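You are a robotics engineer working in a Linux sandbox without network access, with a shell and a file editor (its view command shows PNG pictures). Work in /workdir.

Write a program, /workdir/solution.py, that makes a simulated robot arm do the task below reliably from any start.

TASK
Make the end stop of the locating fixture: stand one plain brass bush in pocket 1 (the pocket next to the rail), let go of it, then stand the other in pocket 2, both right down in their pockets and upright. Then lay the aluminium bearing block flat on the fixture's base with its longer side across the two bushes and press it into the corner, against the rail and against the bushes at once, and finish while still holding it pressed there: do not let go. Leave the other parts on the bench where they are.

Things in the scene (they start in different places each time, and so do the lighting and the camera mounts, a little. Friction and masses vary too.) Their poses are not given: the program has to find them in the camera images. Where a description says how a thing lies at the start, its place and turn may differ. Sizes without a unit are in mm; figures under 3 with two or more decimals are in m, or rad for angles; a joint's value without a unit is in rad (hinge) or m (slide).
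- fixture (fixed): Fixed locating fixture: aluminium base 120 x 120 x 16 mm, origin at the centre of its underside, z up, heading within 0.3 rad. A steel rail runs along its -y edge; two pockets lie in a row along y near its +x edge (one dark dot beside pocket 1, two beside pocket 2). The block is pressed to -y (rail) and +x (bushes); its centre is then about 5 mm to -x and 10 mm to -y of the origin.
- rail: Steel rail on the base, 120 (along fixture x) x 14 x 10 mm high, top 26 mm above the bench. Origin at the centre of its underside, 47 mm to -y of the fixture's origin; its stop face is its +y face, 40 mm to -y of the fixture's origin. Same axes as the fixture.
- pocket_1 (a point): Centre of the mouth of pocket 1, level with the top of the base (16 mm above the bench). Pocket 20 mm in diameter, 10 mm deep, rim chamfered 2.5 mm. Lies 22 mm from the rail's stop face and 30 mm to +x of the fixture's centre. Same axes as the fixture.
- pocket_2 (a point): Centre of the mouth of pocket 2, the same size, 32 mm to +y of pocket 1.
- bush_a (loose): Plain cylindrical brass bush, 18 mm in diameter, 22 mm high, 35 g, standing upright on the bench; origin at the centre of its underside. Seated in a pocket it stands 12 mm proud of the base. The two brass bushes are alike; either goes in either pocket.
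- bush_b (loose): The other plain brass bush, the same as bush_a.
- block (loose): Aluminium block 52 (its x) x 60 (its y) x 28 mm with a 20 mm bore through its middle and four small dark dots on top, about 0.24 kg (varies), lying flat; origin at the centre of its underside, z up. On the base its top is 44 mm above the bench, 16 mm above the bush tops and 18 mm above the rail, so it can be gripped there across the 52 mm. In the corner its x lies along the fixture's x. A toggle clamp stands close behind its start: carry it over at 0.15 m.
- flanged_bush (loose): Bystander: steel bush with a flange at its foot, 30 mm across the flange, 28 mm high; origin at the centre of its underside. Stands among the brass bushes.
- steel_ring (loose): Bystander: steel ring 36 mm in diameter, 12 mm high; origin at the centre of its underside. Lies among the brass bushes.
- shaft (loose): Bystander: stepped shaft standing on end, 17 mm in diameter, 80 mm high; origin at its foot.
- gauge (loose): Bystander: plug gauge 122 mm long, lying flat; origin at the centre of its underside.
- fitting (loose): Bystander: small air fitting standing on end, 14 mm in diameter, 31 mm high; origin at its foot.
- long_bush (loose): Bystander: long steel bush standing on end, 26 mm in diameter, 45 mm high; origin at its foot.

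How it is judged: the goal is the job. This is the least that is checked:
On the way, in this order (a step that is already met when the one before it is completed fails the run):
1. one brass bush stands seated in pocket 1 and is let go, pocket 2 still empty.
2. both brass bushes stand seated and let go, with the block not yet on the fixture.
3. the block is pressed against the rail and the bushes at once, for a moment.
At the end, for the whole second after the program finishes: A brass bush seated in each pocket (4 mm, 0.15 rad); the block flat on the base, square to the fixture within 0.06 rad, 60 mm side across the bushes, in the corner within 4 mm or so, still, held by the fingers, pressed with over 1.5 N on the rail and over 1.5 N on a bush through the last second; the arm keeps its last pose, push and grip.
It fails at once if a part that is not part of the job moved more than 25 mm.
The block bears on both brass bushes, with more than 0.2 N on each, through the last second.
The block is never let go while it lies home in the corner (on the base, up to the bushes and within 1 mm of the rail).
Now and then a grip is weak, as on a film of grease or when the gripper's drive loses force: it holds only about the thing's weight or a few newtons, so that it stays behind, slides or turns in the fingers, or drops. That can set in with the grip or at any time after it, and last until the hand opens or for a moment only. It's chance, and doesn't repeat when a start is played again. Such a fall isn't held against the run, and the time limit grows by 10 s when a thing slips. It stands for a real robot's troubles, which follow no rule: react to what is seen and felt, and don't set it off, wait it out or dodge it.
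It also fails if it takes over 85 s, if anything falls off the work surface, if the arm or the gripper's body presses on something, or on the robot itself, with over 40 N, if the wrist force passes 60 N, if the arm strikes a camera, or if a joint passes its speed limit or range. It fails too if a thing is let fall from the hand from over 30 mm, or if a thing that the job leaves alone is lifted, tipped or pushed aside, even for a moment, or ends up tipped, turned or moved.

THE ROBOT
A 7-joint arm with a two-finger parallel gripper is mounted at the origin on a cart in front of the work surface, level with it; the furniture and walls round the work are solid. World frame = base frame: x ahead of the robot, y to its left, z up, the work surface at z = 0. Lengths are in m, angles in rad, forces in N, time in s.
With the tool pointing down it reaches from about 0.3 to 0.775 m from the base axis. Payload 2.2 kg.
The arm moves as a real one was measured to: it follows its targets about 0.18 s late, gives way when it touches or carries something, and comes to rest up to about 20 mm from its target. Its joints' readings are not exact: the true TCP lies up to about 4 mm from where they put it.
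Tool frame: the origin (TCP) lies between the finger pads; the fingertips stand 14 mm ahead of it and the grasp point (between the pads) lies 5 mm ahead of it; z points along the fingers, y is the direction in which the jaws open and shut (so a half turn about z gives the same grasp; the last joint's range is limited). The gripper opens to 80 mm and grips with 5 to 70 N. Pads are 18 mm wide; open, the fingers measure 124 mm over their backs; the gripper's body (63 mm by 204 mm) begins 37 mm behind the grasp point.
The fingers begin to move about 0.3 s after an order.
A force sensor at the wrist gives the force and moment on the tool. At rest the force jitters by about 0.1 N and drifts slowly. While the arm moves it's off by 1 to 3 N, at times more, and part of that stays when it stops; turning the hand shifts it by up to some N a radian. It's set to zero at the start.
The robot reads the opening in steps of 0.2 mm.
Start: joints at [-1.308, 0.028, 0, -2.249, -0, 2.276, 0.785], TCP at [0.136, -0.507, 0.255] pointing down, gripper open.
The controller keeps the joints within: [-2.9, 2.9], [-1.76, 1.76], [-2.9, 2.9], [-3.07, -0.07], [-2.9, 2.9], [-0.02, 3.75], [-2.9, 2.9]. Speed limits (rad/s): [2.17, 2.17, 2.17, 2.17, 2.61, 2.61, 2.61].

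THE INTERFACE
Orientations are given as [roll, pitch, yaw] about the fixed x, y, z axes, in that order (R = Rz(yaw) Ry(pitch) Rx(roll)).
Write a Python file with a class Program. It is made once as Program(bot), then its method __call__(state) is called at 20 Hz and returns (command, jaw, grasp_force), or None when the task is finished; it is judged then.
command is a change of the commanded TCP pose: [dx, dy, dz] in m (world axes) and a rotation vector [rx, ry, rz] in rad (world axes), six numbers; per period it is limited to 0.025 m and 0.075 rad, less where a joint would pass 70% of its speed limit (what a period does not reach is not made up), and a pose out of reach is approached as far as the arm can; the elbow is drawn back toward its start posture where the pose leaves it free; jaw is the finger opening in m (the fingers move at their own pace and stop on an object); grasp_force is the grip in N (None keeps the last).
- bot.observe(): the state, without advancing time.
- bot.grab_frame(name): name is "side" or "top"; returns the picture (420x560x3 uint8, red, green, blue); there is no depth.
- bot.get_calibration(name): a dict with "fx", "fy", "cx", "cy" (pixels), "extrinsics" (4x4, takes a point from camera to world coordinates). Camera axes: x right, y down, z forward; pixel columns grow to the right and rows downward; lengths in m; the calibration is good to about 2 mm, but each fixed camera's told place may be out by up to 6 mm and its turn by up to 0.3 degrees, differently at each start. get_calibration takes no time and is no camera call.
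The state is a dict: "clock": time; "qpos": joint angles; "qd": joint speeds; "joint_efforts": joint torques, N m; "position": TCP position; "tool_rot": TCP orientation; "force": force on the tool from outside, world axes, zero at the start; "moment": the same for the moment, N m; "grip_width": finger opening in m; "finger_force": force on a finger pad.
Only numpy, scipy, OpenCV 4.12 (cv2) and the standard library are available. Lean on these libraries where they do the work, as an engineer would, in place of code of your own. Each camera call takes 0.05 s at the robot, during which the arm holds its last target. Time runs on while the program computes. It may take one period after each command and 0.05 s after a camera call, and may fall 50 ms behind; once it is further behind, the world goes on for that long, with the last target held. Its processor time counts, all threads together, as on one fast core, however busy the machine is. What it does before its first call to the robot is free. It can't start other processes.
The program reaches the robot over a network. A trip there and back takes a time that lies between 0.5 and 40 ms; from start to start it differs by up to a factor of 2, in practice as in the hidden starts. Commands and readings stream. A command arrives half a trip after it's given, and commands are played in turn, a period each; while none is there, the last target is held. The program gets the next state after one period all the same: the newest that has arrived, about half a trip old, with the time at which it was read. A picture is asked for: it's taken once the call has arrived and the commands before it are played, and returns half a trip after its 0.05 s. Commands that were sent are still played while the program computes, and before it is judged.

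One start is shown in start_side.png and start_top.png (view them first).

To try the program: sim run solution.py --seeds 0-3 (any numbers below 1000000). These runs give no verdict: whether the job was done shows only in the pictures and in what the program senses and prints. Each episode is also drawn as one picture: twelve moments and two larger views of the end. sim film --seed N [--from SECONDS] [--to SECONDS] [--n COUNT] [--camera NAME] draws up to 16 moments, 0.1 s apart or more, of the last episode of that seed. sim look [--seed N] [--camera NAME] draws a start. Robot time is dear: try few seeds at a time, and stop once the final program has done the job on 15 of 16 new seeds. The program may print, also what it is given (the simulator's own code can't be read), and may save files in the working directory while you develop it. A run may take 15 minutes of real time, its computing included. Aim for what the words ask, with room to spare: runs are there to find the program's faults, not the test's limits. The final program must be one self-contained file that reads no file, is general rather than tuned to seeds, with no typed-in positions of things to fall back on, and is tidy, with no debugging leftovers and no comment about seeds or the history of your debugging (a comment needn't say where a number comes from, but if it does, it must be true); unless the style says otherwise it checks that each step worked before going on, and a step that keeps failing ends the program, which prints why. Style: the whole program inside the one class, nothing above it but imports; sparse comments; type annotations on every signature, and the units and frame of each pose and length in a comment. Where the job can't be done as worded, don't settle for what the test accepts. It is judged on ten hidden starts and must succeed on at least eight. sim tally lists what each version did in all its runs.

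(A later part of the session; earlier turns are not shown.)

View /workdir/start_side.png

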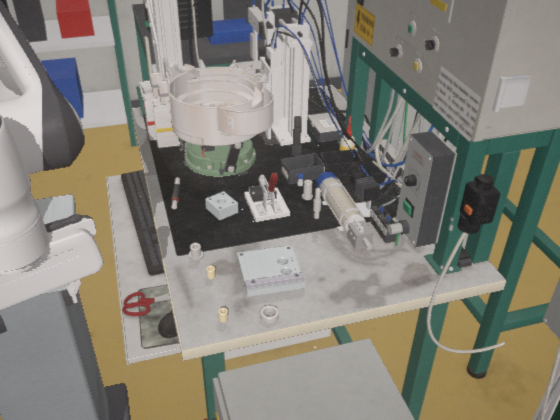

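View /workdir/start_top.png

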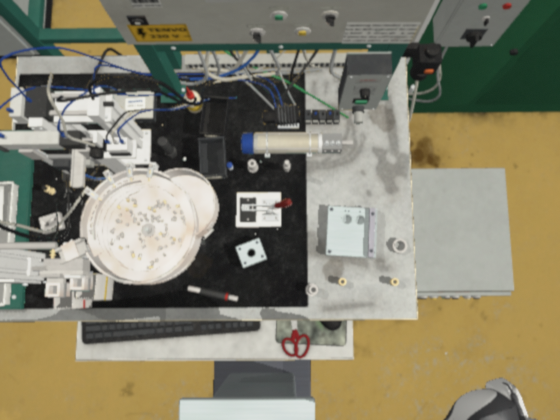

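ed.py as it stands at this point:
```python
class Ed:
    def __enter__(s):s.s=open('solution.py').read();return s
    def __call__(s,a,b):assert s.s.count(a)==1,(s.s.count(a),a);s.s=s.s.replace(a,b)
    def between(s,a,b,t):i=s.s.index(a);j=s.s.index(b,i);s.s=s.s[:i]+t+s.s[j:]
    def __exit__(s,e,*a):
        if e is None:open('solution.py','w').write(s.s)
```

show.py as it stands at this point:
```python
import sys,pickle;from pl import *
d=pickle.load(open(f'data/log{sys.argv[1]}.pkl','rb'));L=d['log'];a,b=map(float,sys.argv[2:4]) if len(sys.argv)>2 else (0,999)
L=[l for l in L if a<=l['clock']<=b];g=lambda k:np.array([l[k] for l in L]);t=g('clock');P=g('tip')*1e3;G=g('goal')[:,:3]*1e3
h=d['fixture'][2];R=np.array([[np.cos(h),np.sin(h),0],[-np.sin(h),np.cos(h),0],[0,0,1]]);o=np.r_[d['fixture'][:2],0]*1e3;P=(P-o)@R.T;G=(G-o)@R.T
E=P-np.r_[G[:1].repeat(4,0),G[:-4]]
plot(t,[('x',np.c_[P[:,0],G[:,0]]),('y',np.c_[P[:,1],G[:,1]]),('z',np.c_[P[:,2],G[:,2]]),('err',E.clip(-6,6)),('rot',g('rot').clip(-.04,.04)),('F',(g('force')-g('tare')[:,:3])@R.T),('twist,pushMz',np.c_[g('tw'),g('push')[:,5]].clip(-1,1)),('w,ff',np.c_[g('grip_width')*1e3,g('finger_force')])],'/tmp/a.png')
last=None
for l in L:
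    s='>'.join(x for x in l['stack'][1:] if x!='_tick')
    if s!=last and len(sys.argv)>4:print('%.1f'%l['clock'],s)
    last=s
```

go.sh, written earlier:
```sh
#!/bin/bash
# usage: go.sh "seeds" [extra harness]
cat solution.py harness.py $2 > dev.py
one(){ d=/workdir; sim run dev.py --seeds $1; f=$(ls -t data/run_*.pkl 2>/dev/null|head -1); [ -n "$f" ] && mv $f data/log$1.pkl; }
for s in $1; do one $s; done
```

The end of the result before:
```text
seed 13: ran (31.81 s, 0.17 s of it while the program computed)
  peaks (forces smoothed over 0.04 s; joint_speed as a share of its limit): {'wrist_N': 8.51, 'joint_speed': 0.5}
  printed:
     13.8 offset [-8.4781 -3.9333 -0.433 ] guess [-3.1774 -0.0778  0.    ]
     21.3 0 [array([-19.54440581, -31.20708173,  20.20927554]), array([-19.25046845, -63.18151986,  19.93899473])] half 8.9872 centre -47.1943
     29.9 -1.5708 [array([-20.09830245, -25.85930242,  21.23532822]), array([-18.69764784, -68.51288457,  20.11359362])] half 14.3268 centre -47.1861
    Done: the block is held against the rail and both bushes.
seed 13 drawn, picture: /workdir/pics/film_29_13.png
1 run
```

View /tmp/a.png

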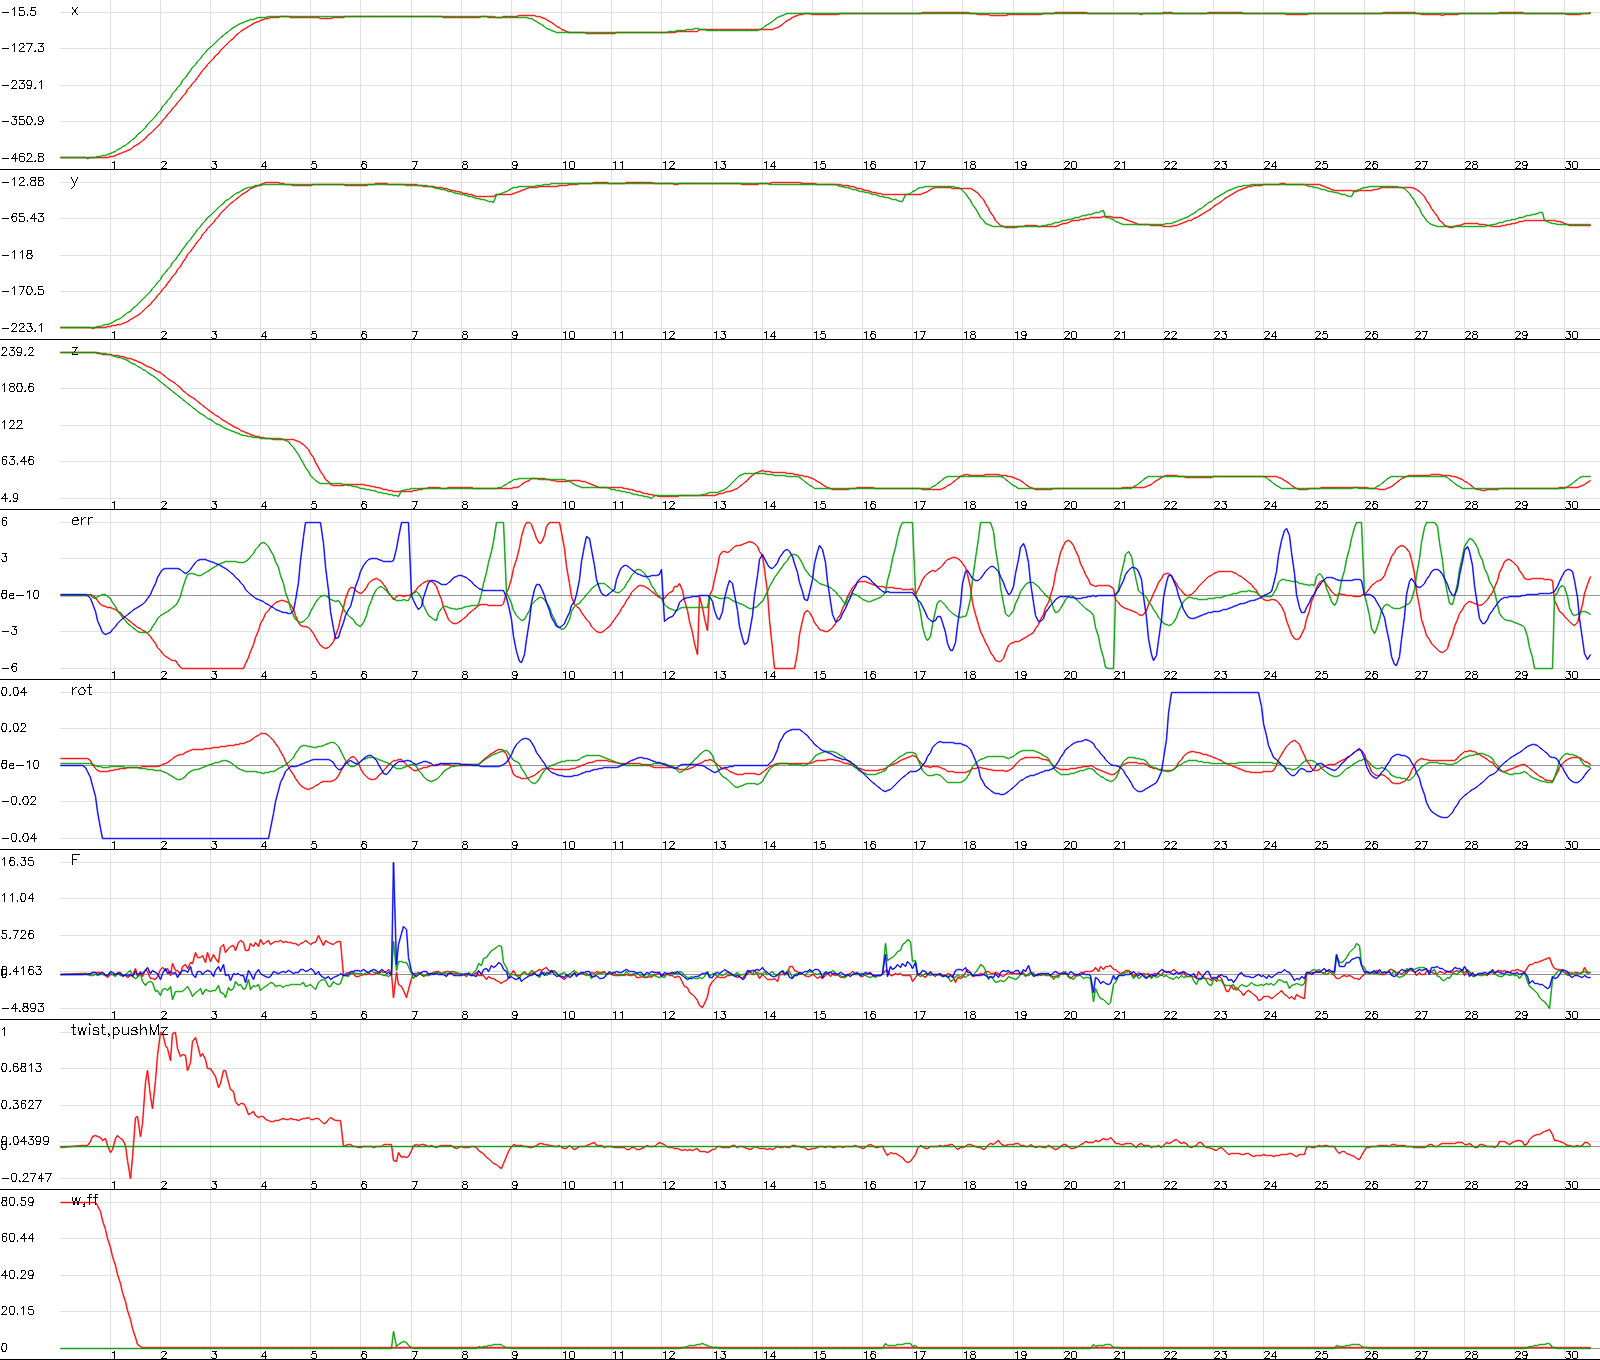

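```bash
cd /workdir; python3 - <<'E'
from ed import Ed
with Ed() as r:
    r("0.014, 0.009, 0.009","0.014, 0.009, 0.0144")
    r("0.009, 0.012\n","0.009, 0.011\n")
    r("0.022 * ends)[0].min() - 0.013","0.023 * ends)[0].min() - 0.012")
    r("-self.BASE_HALF - 0.026","-self.BASE_HALF - 0.028")
E
./go.sh 0; python3 show.py 0 12 99 v
```

View /tmp/a.png

```text
seed 0: ran (57.8 s, 0.35 s of it while the program computed)
  peaks (forces smoothed over 0.04 s; joint_speed as a share of its limit): {'wrist_N': 27.5, 'joint_speed': 0.41}
  printed:
     13.7 offset [-2.4681 -1.6573 -0.5536] guess [-3.1862 -0.2824  0.    ]
     18.9 in hand [  0.    0.1 -13.1]
     23.7 work_in dz0 2.5 dz1 2.2 xy err [ 0.3 -0.1]
     30.8 in hand [  0.    0.2 -13. ]
     36.3 work_in dz0 12.3 dz1 1.7 xy err [-1.4 -1.2]
     51.6 landed z 33.133 0.2098
     56.5 home err [ 1.9 -2.6  1.5] load [-25.2   9.6   4.5] twist -0.0139 rot [ 0.0017  0.0014 -0.0121]
    Done: the block is held against the rail and both bushes.
seed 0 drawn, picture: /workdir/pics/film_30_0.png
1 run
12.0 _register_arm>_register_arm>_touch>_feel
12.6 _register_arm>_register_arm>_move
12.9 _register_arm>_register_arm>_rise>_move
13.7 _seat_bush>_pick_bush>_travel>_move
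15.2 _seat_bush>_pick_bush>_grasp>_settle
15.5 _seat_bush>_pick_bush>_grasp>_move
16.2 _seat_bush>_pick_bush>_grasp>_settle
17.5 _seat_bush>_pick_bush>_grasp
18.2 _seat_bush>_pick_bush>_rise>_move
18.9 _seat_bush>_insert_bush>_insert_bush>_move
20.6 _seat_bush>_insert_bush>_insert_bush>_settle
21.1 _seat_bush>_insert_bush>_insert_bush>_feel>_settle
21.3 _seat_bush>_insert_bush>_insert_bush>_feel
22.5 _seat_bush>_insert_bush>_insert_bush>_work_in>_work_in
23.7 _seat_bush>_insert_bush>_insert_bush>_release
24.1 _seat_bush>_insert_bush>_insert_bush>_rise>_move
25.0 _seat_bush>_insert_bush>_insert_bush>_wait
25.1 _seat_bush>_pick_bush>_travel>_move
26.9 _seat_bush>_pick_bush>_grasp>_settle
27.4 _seat_bush>_pick_bush>_grasp>_move
28.0 _seat_bush>_pick_bush>_grasp>_settle
29.3 _seat_bush>_pick_bush>_grasp
30.0 _seat_bush>_pick_bush>_rise>_move
30.8 _seat_bush>_insert_bush>_insert_bush>_move
32.6 _seat_bush>_insert_bush>_insert_bush>_settle
33.1 _seat_bush>_insert_bush>_insert_bush>_feel>_settle
33.3 _seat_bush>_insert_bush>_insert_bush>_feel
34.0 _seat_bush>_insert_bush>_insert_bush>_work_in>_work_in
36.3 _seat_bush>_insert_bush>_insert_bush>_release
36.8 _seat_bush>_insert_bush>_insert_bush>_rise>_move
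37.6 _seat_bush>_insert_bush>_insert_bush>_wait
37.8 _fit_block>_fetch_block>_travel>_move
40.4 _fit_block>_fetch_block>_move
41.2 _fit_block>_fetch_block>_grasp>_settle
41.5 _fit_block>_fetch_block>_grasp>_move
42.0 _fit_block>_fetch_block>_grasp>_settle
43.5 _fit_block>_fetch_block>_grasp
44.2 _fit_block>_fetch_block>_rise>_move
44.8 _fit_block>_fetch_block>_move
45.6 _fit_block>_fetch_block>_rise>_move
46.7 _fit_block>_fetch_block>_move
48.2 _fit_block>_land_block>_land_block>_move
49.3 _fit_block>_land_block>_land_block>_settle
49.7 _fit_block>_land_block>_land_block>_feel>_settle
49.9 _fit_block>_land_block>_land_block>_feel
51.6 _fit_block>_land_block>_land_block>_press_home>_press_home
56.5
```

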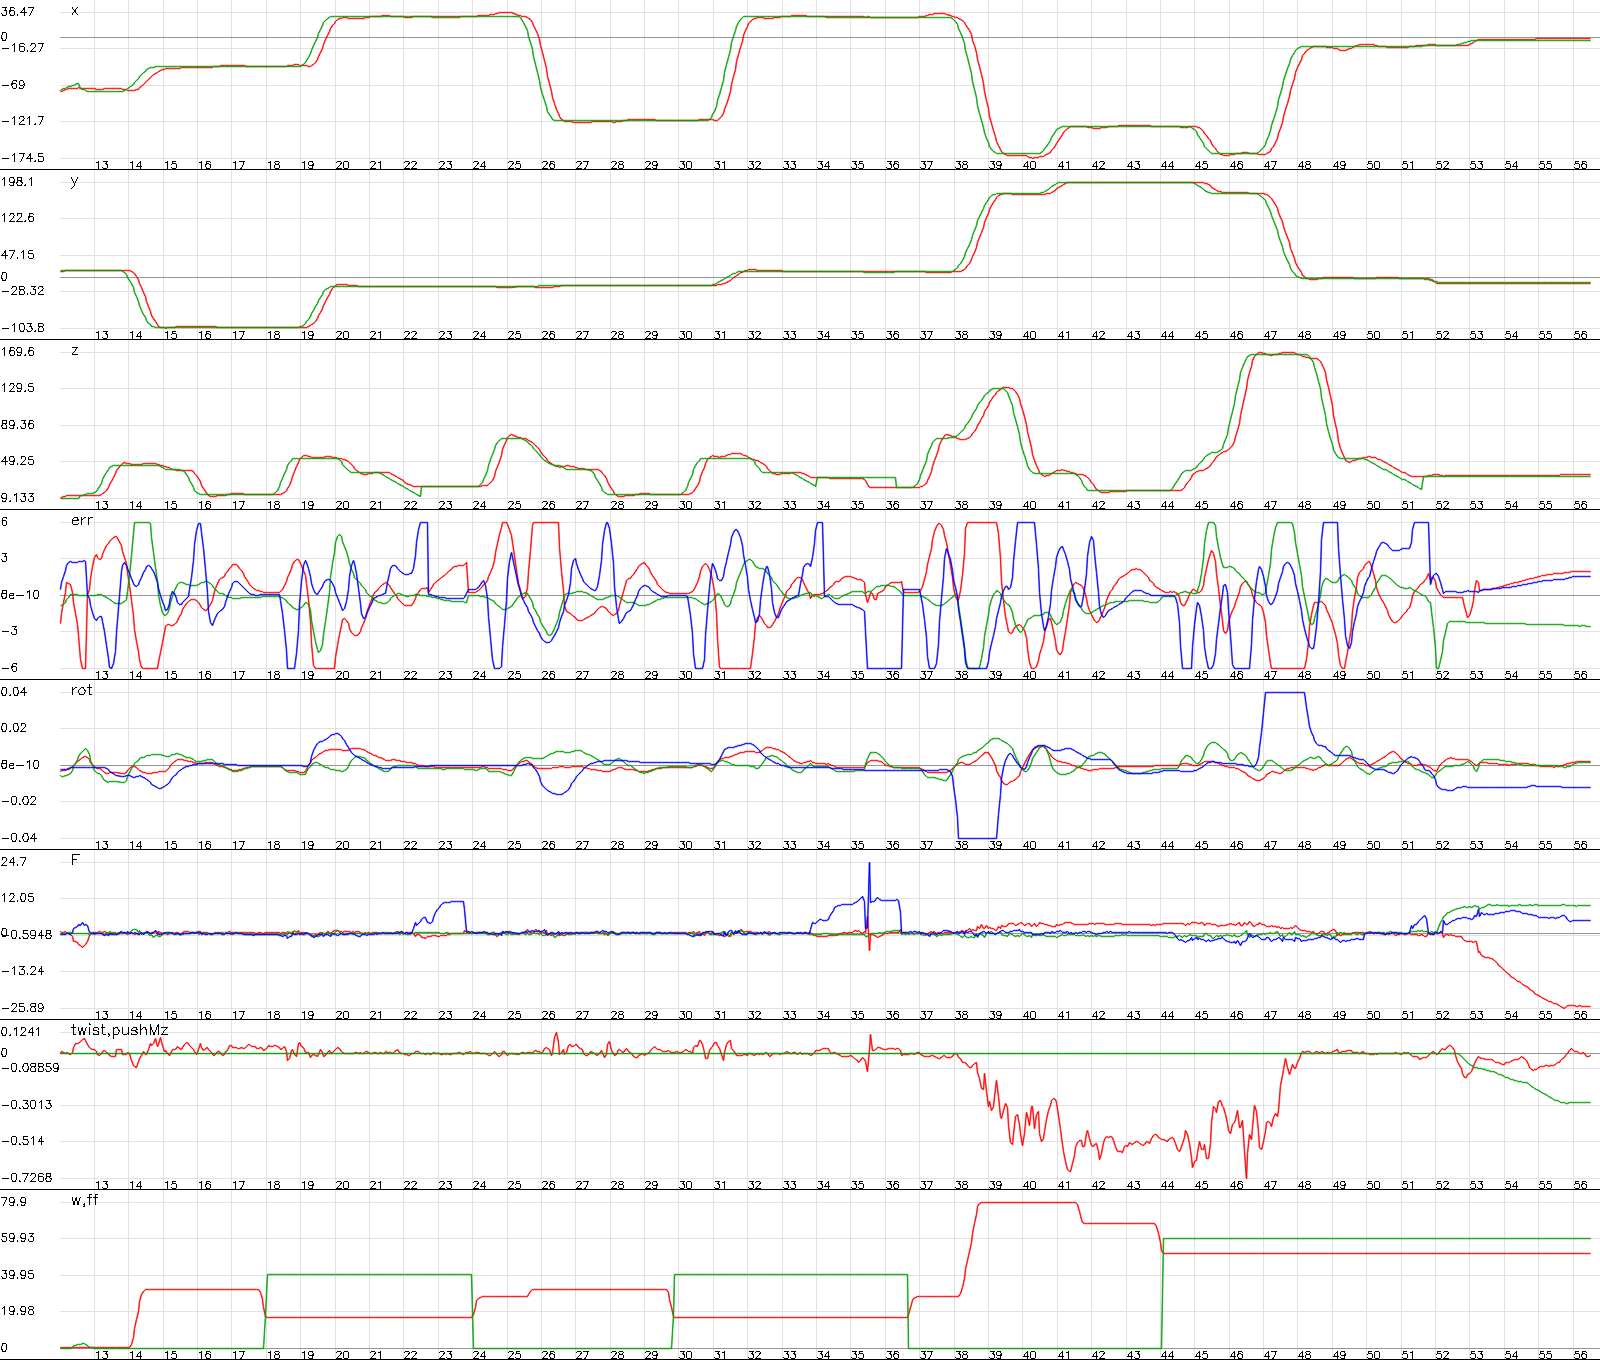

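View /workdir/pics/film_30_0.png

```bash
cd /workdir; sim film --seed 0 --camera foo; python3 -c "
import pickle,numpy as np
np.set_printoptions(precision=2,suppress=True,linewidth=200)
d=pickle.load(open('data/log0.pkl','rb'));h=d['fixture'][2];R=np.array([[np.cos(h),np.sin(h),0],[-np.sin(h),np.cos(h),0],[0,0,1]])
for l in d['log'][::2]:
  if 21.9<l['clock']<23.2 or 33.5<l['clock']<35.8 or l['clock']>51:print(round(l['clock'],2),R@(l['tip']-np.r_[d['fixture'][:2],0])*1e3,R@(l['force']-l['tare'][:3]),R@(l['moment']-l['tare'][3:]),R@l['rot']*1e3,round(l['grip_width']*1e3,1),R@l['push'][:3])
"
```

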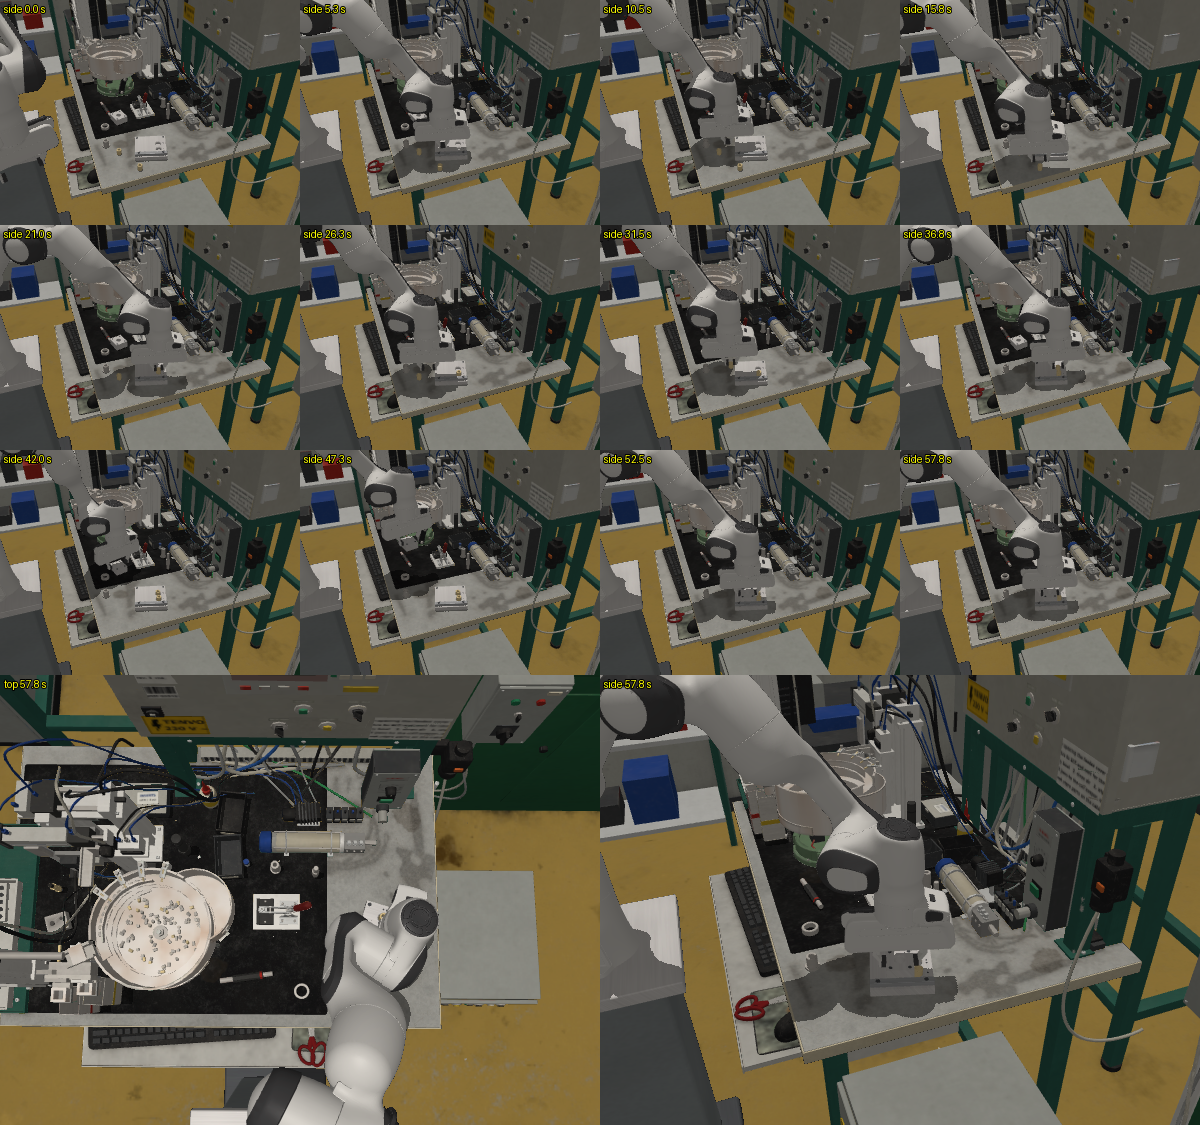

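```text
21.98 [ 29.26 -18.17  27.85] [-0.15 -0.25  0.12] [-0.02 -0.03  0.  ] [ 1.81  0.36 -1.47] 16.6 [0. 0. 0.]
22.07 [ 29.12 -18.23  25.58] [ 0.14 -0.32  0.24] [-0.02 -0.03 -0.  ] [ 1.53  0.37 -1.47] 16.6 [0. 0. 0.]
22.18 [ 29.12 -18.21  23.42] [ 0.13 -0.29 -0.17] [-0.03 -0.03  0.  ] [ 1.32  0.36 -1.35] 16.6 [0. 0. 0.]
22.27 [ 29.35 -18.15  21.62] [-0.14 -0.15  1.63] [-0.02 -0.01  0.01] [ 1.05 -0.09 -1.11] 16.6 [0. 0. 0.]
22.38 [ 30.   -18.09  21.6 ] [-0.47  0.31  2.67] [0.02 0.1  0.01] [ 0.67 -1.25 -0.77] 16.6 [0. 0. 0.]
22.48 [ 30.45 -18.14  21.57] [-0.9   0.11  4.22] [0.02 0.23 0.  ] [ 0.27 -2.12 -0.62] 16.6 [0. 0. 0.]
22.57 [ 30.5  -18.2   21.53] [-1.59  0.43  5.47] [0.1  0.35 0.  ] [ 0.11 -2.14 -0.61] 16.6 [ 0.    0.   -2.14]
22.68 [ 30.58 -18.25  21.6 ] [-1.26  0.1   3.64] [0.08 0.3  0.01] [-0.07 -2.28 -0.59] 16.6 [ 0.    0.   -4.25]
22.77 [ 30.57 -18.26  21.59] [-1.19  0.2   3.53] [ 0.07  0.28 -0.  ] [-0.24 -2.25 -0.52] 16.6 [ 0.    0.   -6.78]
22.88 [ 30.49 -18.24  21.51] [-0.83  0.31  5.53] [ 0.05  0.17 -0.  ] [-0.41 -2.19 -0.44] 16.6 [ 0.    0.   -9.07]
22.98 [ 30.43 -18.23  21.41] [-1.03  0.33  8.19] [0.08 0.23 0.  ] [-0.5  -2.38 -0.41] 16.6 [  0.     0.   -10.57]
23.07 [ 30.38 -18.22  21.35] [-0.82  0.08  9.77] [ 0.07  0.21 -0.  ] [-0.53 -2.43 -0.4 ] 16.6 [  0.     0.   -11.46]
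23.18 [ 30.35 -18.2   21.31] [-0.83  0.09 10.6 ] [0.07 0.19 0.  ] [-0.54 -2.46 -0.39] 16.6 [  0.     0.   -11.99]
33.53 [31.44 13.78 36.8 ] [-0.05 -0.11  0.11] [ 0.   -0.01 -0.  ] [ 2.1  -3.53 -1.49] 16.6 [0. 0. 0.]
33.63 [31.05 13.9  35.92] [ 0.27  0.05 -0.07] [-0.   -0.    0.01] [ 1.93 -2.15 -1.39] 16.6 [0. 0. 0.]
33.73 [30.39 13.98 34.05] [-0.11 -0.02 -0.1 ] [ 0.    0.01 -0.  ] [ 1.94 -0.18 -1.3 ] 16.6 [0. 0. 0.]
33.83 [29.73 14.02 31.6 ] [ 0.22 -0.25  1.32] [-0.02  0.05 -0.  ] [ 1.9   1.29 -1.27] 16.6 [0. 0. 0.]
33.93 [30.07 13.71 31.32] [-0.61 -0.33  3.23] [0.07 0.14 0.01] [ 1.26 -0.38 -1.48] 16.6 [0. 0. 0.]
34.03 [30.07 13.73 31.27] [-1.07 -0.51  4.17] [0.03 0.22 0.01] [ 1.12 -0.38 -1.4 ] 16.6 [ 0.    0.   -1.22]
34.13 [30.09 13.54 31.15] [-1.22 -0.36  4.68] [0.08 0.28 0.01] [ 0.81 -0.64 -1.55] 16.6 [ 0.    0.   -3.43]
34.23 [30.12 13.56 31.17] [-1.19 -0.18  4.52] [0.07 0.28 0.01] [ 0.79 -0.71 -1.52] 16.6 [ 0.   0.  -5.7]
34.33 [30.08 13.55 31.14] [-0.82 -0.21  4.69] [0.08 0.18 0.02] [ 0.79 -0.63 -1.53] 16.6 [ 0.    0.   -7.93]
34.43 [29.99 13.39 30.91] [-0.7  -0.49  6.81] [0.06 0.14 0.01] [ 0.46 -1.67 -1.72] 16.6 [ 0.    0.   -9.77]
34.53 [29.91 13.13 30.65] [-0.85 -0.52  8.86] [0.07 0.15 0.01] [-0.02 -3.1  -2.01] 16.6 [  0.     0.   -11.02]
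34.63 [29.85 13.   30.5 ] [-0.34 -0.42  9.68] [ 0.09  0.06 -0.  ] [-0.26 -3.75 -2.16] 16.6 [  0.     0.   -11.83]
34.73 [29.81 12.99 30.47] [ 0.05 -0.48  9.86] [ 0.09 -0.01  0.  ] [-0.27 -3.68 -2.18] 16.6 [  0.    0.  -12.5]
34.83 [29.8  12.98 30.47] [ 0.12 -0.41  9.93] [ 0.1  -0.02  0.  ] [-0.27 -3.67 -2.2 ] 16.6 [  0.     0.   -13.14]
34.93 [29.8  12.98 30.47] [ 0.14 -0.31  9.8 ] [ 0.09 -0.02 -0.  ] [-0.28 -3.67 -2.19] 16.6 [  0.     0.   -13.78]
35.03 [29.79 12.96 30.45] [ 0.1  -0.38  9.95] [ 0.09 -0.03 -0.  ] [-0.29 -3.64 -2.21] 16.6 [  0.     0.   -14.42]
35.13 [29.72 12.88 30.33] [ 0.82 -0.44 10.67] [ 0.08 -0.14 -0.01] [-0.35 -3.45 -2.32] 16.6 [  0.     0.   -14.91]
35.23 [29.66 12.79 30.23] [ 1.06 -0.43 11.42] [ 0.09 -0.24 -0.03] [-0.42 -3.28 -2.42] 16.6 [  0.    0.  -15.2]
35.33 [29.7  12.61 30.07] [-0.09 -0.55 12.8 ] [ 0.11  0.01 -0.01] [-0.58 -3.19 -2.61] 16.6 [  0.     0.   -15.18]
35.43 [28.83 12.37 28.29] [ 0.29 -1.15  1.7 ] [-0.   -0.05 -0.  ] [-0.39  0.31 -3.01] 16.6 [  0.     0.   -16.04]
35.53 [28.77 12.35 20.91] [-5.81 -0.35 24.7 ] [0.14 1.48 0.12] [ 0.43  6.2  -2.96] 16.6 [  0.     0.   -17.38]
35.63 [29.1  12.24 20.68] [-0.57 -0.17 10.92] [0.12 0.08 0.01] [ 0.51  7.22 -3.  ] 16.6 [  0.    0.  -16.7]
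35.73 [29.1  12.24 20.65] [-1.15 -0.03 11.93] [0.13 0.22 0.02] [ 0.49  7.1  -3.01] 16.6 [  0.     0.   -16.96]
51.09 [-14.54  -0.63  36.74] [-0.25 -0.11 -0.19] [ 0.02 -0.   -0.01] [1.51 2.47 2.19] 51.5 [0. 0. 0.]
51.19 [-14.19  -0.63  34.77] [-0.08 -0.03  0.08] [ 0.01 -0.    0.  ] [0.48 2.01 3.73] 51.5 [0. 0. 0.]
51.29 [-13.57  -0.66  33.26] [-0.55  0.55  2.66] [-0.02  0.02 -0.02] [-0.05  0.36  4.39] 51.5 [0. 0. 0.]
51.39 [-12.74  -0.8   33.19] [-0.59  0.55  3.19] [-0.01  0.15 -0.01] [ 0.11 -1.7   4.18] 51.5 [0. 0. 0.]
51.49 [-12.34  -0.99  33.18] [-0.69  0.91  3.92] [ 0.01  0.21 -0.03] [ 0.77 -2.52  2.94] 51.5 [0. 0. 0.]
51.59 [-12.07  -1.15  33.14] [-0.54  0.91  5.13] [-0.    0.28 -0.02] [ 1.36 -3.22  0.43] 51.5 [0. 0. 0.]
51.69 [-11.83  -1.29  33.12] [-0.97  0.55  6.31] [-0.02  0.35 -0.03] [ 1.49 -3.88 -2.33] 51.5 [-0.   -1.4  -0.04]
51.79 [-11.2   -1.78  33.56] [ 0.32  0.39 -0.11] [ 0.06 -0.02 -0.  ] [ 0.95 -5.23 -3.21] 51.5 [-0.   -2.8  -0.43]
51.89 [-10.48  -4.2   34.36] [-0.34  0.49 -0.17] [ 0.06 -0.01  0.01] [ 0.05 -7.3  -4.4 ] 51.5 [-0.   -4.2  -1.67]
51.99 [-10.8   -8.81  34.92] [0.07 0.09 0.46] [ 0.04  0.01 -0.01] [-1.49 -6.44 -8.22] 51.5 [ 0.  -5.6 -2.9]
52.09 [-11.63 -12.08  34.66] [-0.12  2.02 -0.18] [ 0.32 -0.01  0.02] [ -0.36  -3.88 -12.21] 51.5 [ 0.   -7.   -4.08]
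52.19 [-12.1  -12.24  33.55] [0.08 4.7  0.34] [ 1.03 -0.06  0.07] [  1.7   -1.55 -13.24] 51.5 [ 0.   -8.27 -5.22]
52.29 [-12.11 -12.3   33.41] [-0.59  6.32  3.12] [1.35 0.06 0.09] [  2.8   -0.22 -13.65] 51.5 [ 0.   -9.15 -5.82]
52.39 [-12.11 -12.35  33.43] [-0.69  7.29  3.85] [1.56 0.06 0.11] [  3.84   0.39 -14.16] 51.5 [ 0.   -9.77 -6.37]
52.49 [-12.13 -12.38  33.42] [-0.72  7.83  4.32] [1.67 0.07 0.1 ] [  3.74   0.52 -13.86] 51.5 [  0.   -10.26  -6.77]
52.59 [-12.15 -12.4   33.38] [-0.97  8.3   4.77] [1.77 0.1  0.04] [  3.2    0.7  -12.89] 51.5 [  0.   -10.64  -7.06]
52.69 [-12.17 -12.41  33.36] [-1.05  8.76  5.09] [ 1.88  0.14 -0.  ] [  2.87   0.82 -12.28] 51.5 [  1.4  -11.1   -7.39]
52.79 [-12.14 -12.41  33.37] [-1.88  9.06  5.44] [ 1.91  0.31 -0.05] [  2.61   0.94 -11.82] 51.5 [  2.8  -11.32  -7.54]
52.89 [-11.89 -12.44  33.44] [-2.89  8.96  5.59] [ 1.94  0.55 -0.04] [  2.42   2.33 -12.03] 51.5 [  4.2  -11.51  -7.63]
52.99 [-10.41 -12.46  33.46] [-2.97  9.15  5.23] [ 1.95  0.53 -0.05] [  1.99   2.02 -12.24] 51.5 [  5.6  -11.71  -7.78]
53.09 [ -7.58 -12.47  33.41] [-3.23  9.31  5.21] [ 1.96  0.57 -0.01] [  1.3   -0.73 -12.41] 51.5 [  7.   -11.88  -7.96]
53.19 [ -4.36 -12.47  33.4 ] [-2.9   9.31  5.93] [ 1.96  0.76 -0.01] [  0.64  -3.27 -12.54] 51.5 [  8.4  -11.98  -8.  ]
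53.29 [ -3.64 -12.46  33.52] [-6.38  8.41  5.85] [1.8  1.37 0.01] [  0.84   1.2  -12.34] 51.5 [  9.8  -12.17  -7.79]
53.39 [ -3.56 -12.5   33.58] [-7.92  9.    6.55] [1.9  1.65 0.02] [  0.61   3.16 -12.34] 51.5 [ 11.2  -12.41  -7.66]
53.49 [ -3.53 -12.55  33.61] [-8.52  9.6   6.7 ] [2.04 1.76 0.02] [  0.2    3.36 -12.47] 51.5 [ 12.6  -12.54  -7.53]
53.59 [ -3.51 -12.56  33.62] [-8.65  9.87  6.68] [2.11 1.82 0.03] [ -0.05   3.38 -12.52] 51.5 [ 14.   -12.58  -7.39]
53.69 [ -3.48 -12.56  33.64] [-8.94  9.73  6.5 ] [2.06 1.89 0.02] [ -0.19   3.35 -12.45] 51.5 [ 15.4  -12.63  -7.28]
53.79 [ -3.4  -12.55  33.67] [-10.47   9.81   6.93] [2.09 2.24 0.02] [ -0.31   2.98 -12.33] 51.5 [ 16.8  -12.67  -7.11]
53.89 [ -3.31 -12.55  33.7 ] [-11.55   9.67   7.2 ] [2.09 2.51 0.03] [ -0.41   2.6  -12.25] 51.5 [ 18.2  -12.73  -6.9 ]
53.99 [ -3.22 -12.55  33.74] [-12.73   9.6    7.18] [2.08 2.77 0.03] [ -0.49   2.21 -12.2 ] 51.5 [ 19.6  -12.8   -6.65]
54.09 [ -3.16 -12.55  33.76] [-13.8    9.62   7.58] [2.08 3.03 0.05] [ -0.54   1.94 -12.18] 51.5 [ 21.   -12.89  -6.37]
54.19 [ -3.09 -12.55  33.79] [-14.97   9.54   7.87] [2.08 3.26 0.06] [ -0.47   1.64 -12.21] 51.5 [ 22.4  -12.98  -6.03]
54.29 [ -3.01 -12.55  33.81] [-15.78   9.57   8.05] [2.08 3.47 0.07] [ -0.06   1.18 -12.31] 51.5 [ 23.8  -13.07  -5.65]
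54.39 [ -2.94 -12.56  33.88] [-16.65   9.68   7.6 ] [2.1  3.67 0.08] [  0.55   0.75 -12.47] 51.5 [ 25.2  -13.15  -5.3 ]
54.49 [ -2.87 -12.57  33.94] [-17.27   9.64   7.25] [2.1  3.82 0.1 ] [  1.01   0.36 -12.5 ] 51.5 [ 26.6  -13.21  -5.01]
54.59 [ -2.8  -12.58  33.99] [-18.12   9.63   6.82] [2.1  4.02 0.09] [  1.     0.04 -12.29] 51.5 [ 28.   -13.28  -4.81]
54.69 [ -2.72 -12.6   34.05] [-18.96   9.75   6.5 ] [2.13 4.22 0.06] [  0.74  -0.12 -11.87] 51.5 [ 29.4  -13.34  -4.66]
54.79 [ -2.64 -12.61  34.11] [-19.86   9.77   6.36] [2.16 4.44 0.03] [  0.5   -0.24 -11.48] 51.5 [ 30.72 -13.39  -4.57]
54.89 [ -2.56 -12.63  34.17] [-20.86   9.85   6.22] [2.2  4.67 0.04] [  0.19  -0.33 -11.48] 51.5 [ 31.85 -13.43  -4.51]
54.99 [ -2.48 -12.64  34.23] [-21.62   9.77   5.61] [2.18 4.81 0.08] [ -0.34  -0.38 -11.59] 51.5 [ 32.79 -13.46  -4.51]
55.09 [ -2.42 -12.64  34.27] [-22.24   9.62   5.39] [2.19 4.96 0.08] [ -0.76  -0.41 -11.63] 51.5 [ 33.61 -13.52  -4.62]
55.19 [ -2.37 -12.65  34.31] [-22.84   9.72   5.35] [2.19 5.12 0.09] [ -0.92  -0.49 -11.62] 51.5 [ 34.3  -13.59  -4.74]
55.29 [ -2.33 -12.65  34.34] [-23.52   9.57   5.25] [2.17 5.25 0.09] [ -0.93  -0.56 -11.6 ] 51.5 [ 34.86 -13.64  -4.88]
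55.39 [ -2.29 -12.65  34.36] [-24.     9.66   5.39] [2.17 5.38 0.1 ] [ -0.94  -0.64 -11.59] 51.5 [ 35.32 -13.72  -5.02]
55.49 [ -2.25 -12.66  34.39] [-24.42   9.54   5.2 ] [2.17 5.48 0.11] [ -0.92  -0.72 -11.61] 51.5 [ 35.67 -13.79  -5.16]
55.59 [ -2.22 -12.66  34.41] [-24.99   9.7    5.46] [2.21 5.64 0.12] [ -0.58  -0.85 -11.78] 51.5 [ 35.92 -13.87  -5.29]
55.69 [ -2.2  -12.67  34.42] [-25.69   9.82   6.12] [2.24 5.78 0.15] [  0.06  -1.02 -12.1 ] 51.5 [ 36.06 -13.92  -5.34]
55.79 [ -2.18 -12.68  34.46] [-25.69   9.73   5.65] [2.23 5.77 0.17] [  0.68  -0.98 -12.41] 51.5 [ 36.11 -13.94  -5.32]
55.89 [ -2.13 -12.72  34.58] [-24.88   9.74   4.21] [2.23 5.6  0.2 ] [  1.08  -0.46 -12.58] 51.5 [ 36.26 -13.99  -5.54]
55.99 [ -2.09 -12.73  34.62] [-25.14   9.52   4.52] [2.2  5.65 0.19] [  1.22   0.6  -12.41] 51.5 [ 36.26 -13.99  -5.54]
56.09 [ -2.07 -12.74  34.65] [-25.22   9.45   4.47] [2.23 5.67 0.19] [  1.32   1.5  -12.24] 51.5 [ 36.26 -13.99  -5.54]
56.19 [ -2.07 -12.75  34.66] [-25.2    9.51   4.4 ] [2.23 5.67 0.17] [  1.34   1.77 -12.2 ] 51.5 [ 36.26 -13.99  -5.54]
56.29 [ -2.06 -12.75  34.66] [-25.35   9.52   4.39] [2.22 5.69 0.19] [  1.31   1.77 -12.14] 51.5 [ 36.26 -13.99  -5.54]
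56.39 [ -2.07 -12.76  34.66] [-25.26   9.65   4.52] [2.23 5.66 0.16] [  1.29   1.79 -12.11] 51.5 [ 36.26 -13.99  -5.54]
56.49 [ -2.07 -12.76  34.66] [-25.22   9.57   4.49] [2.25 5.66 0.17] [  1.27   1.79 -12.07] 51.5 [ 36.26 -13.99  -5.54]
refused: cameras: side, top
```

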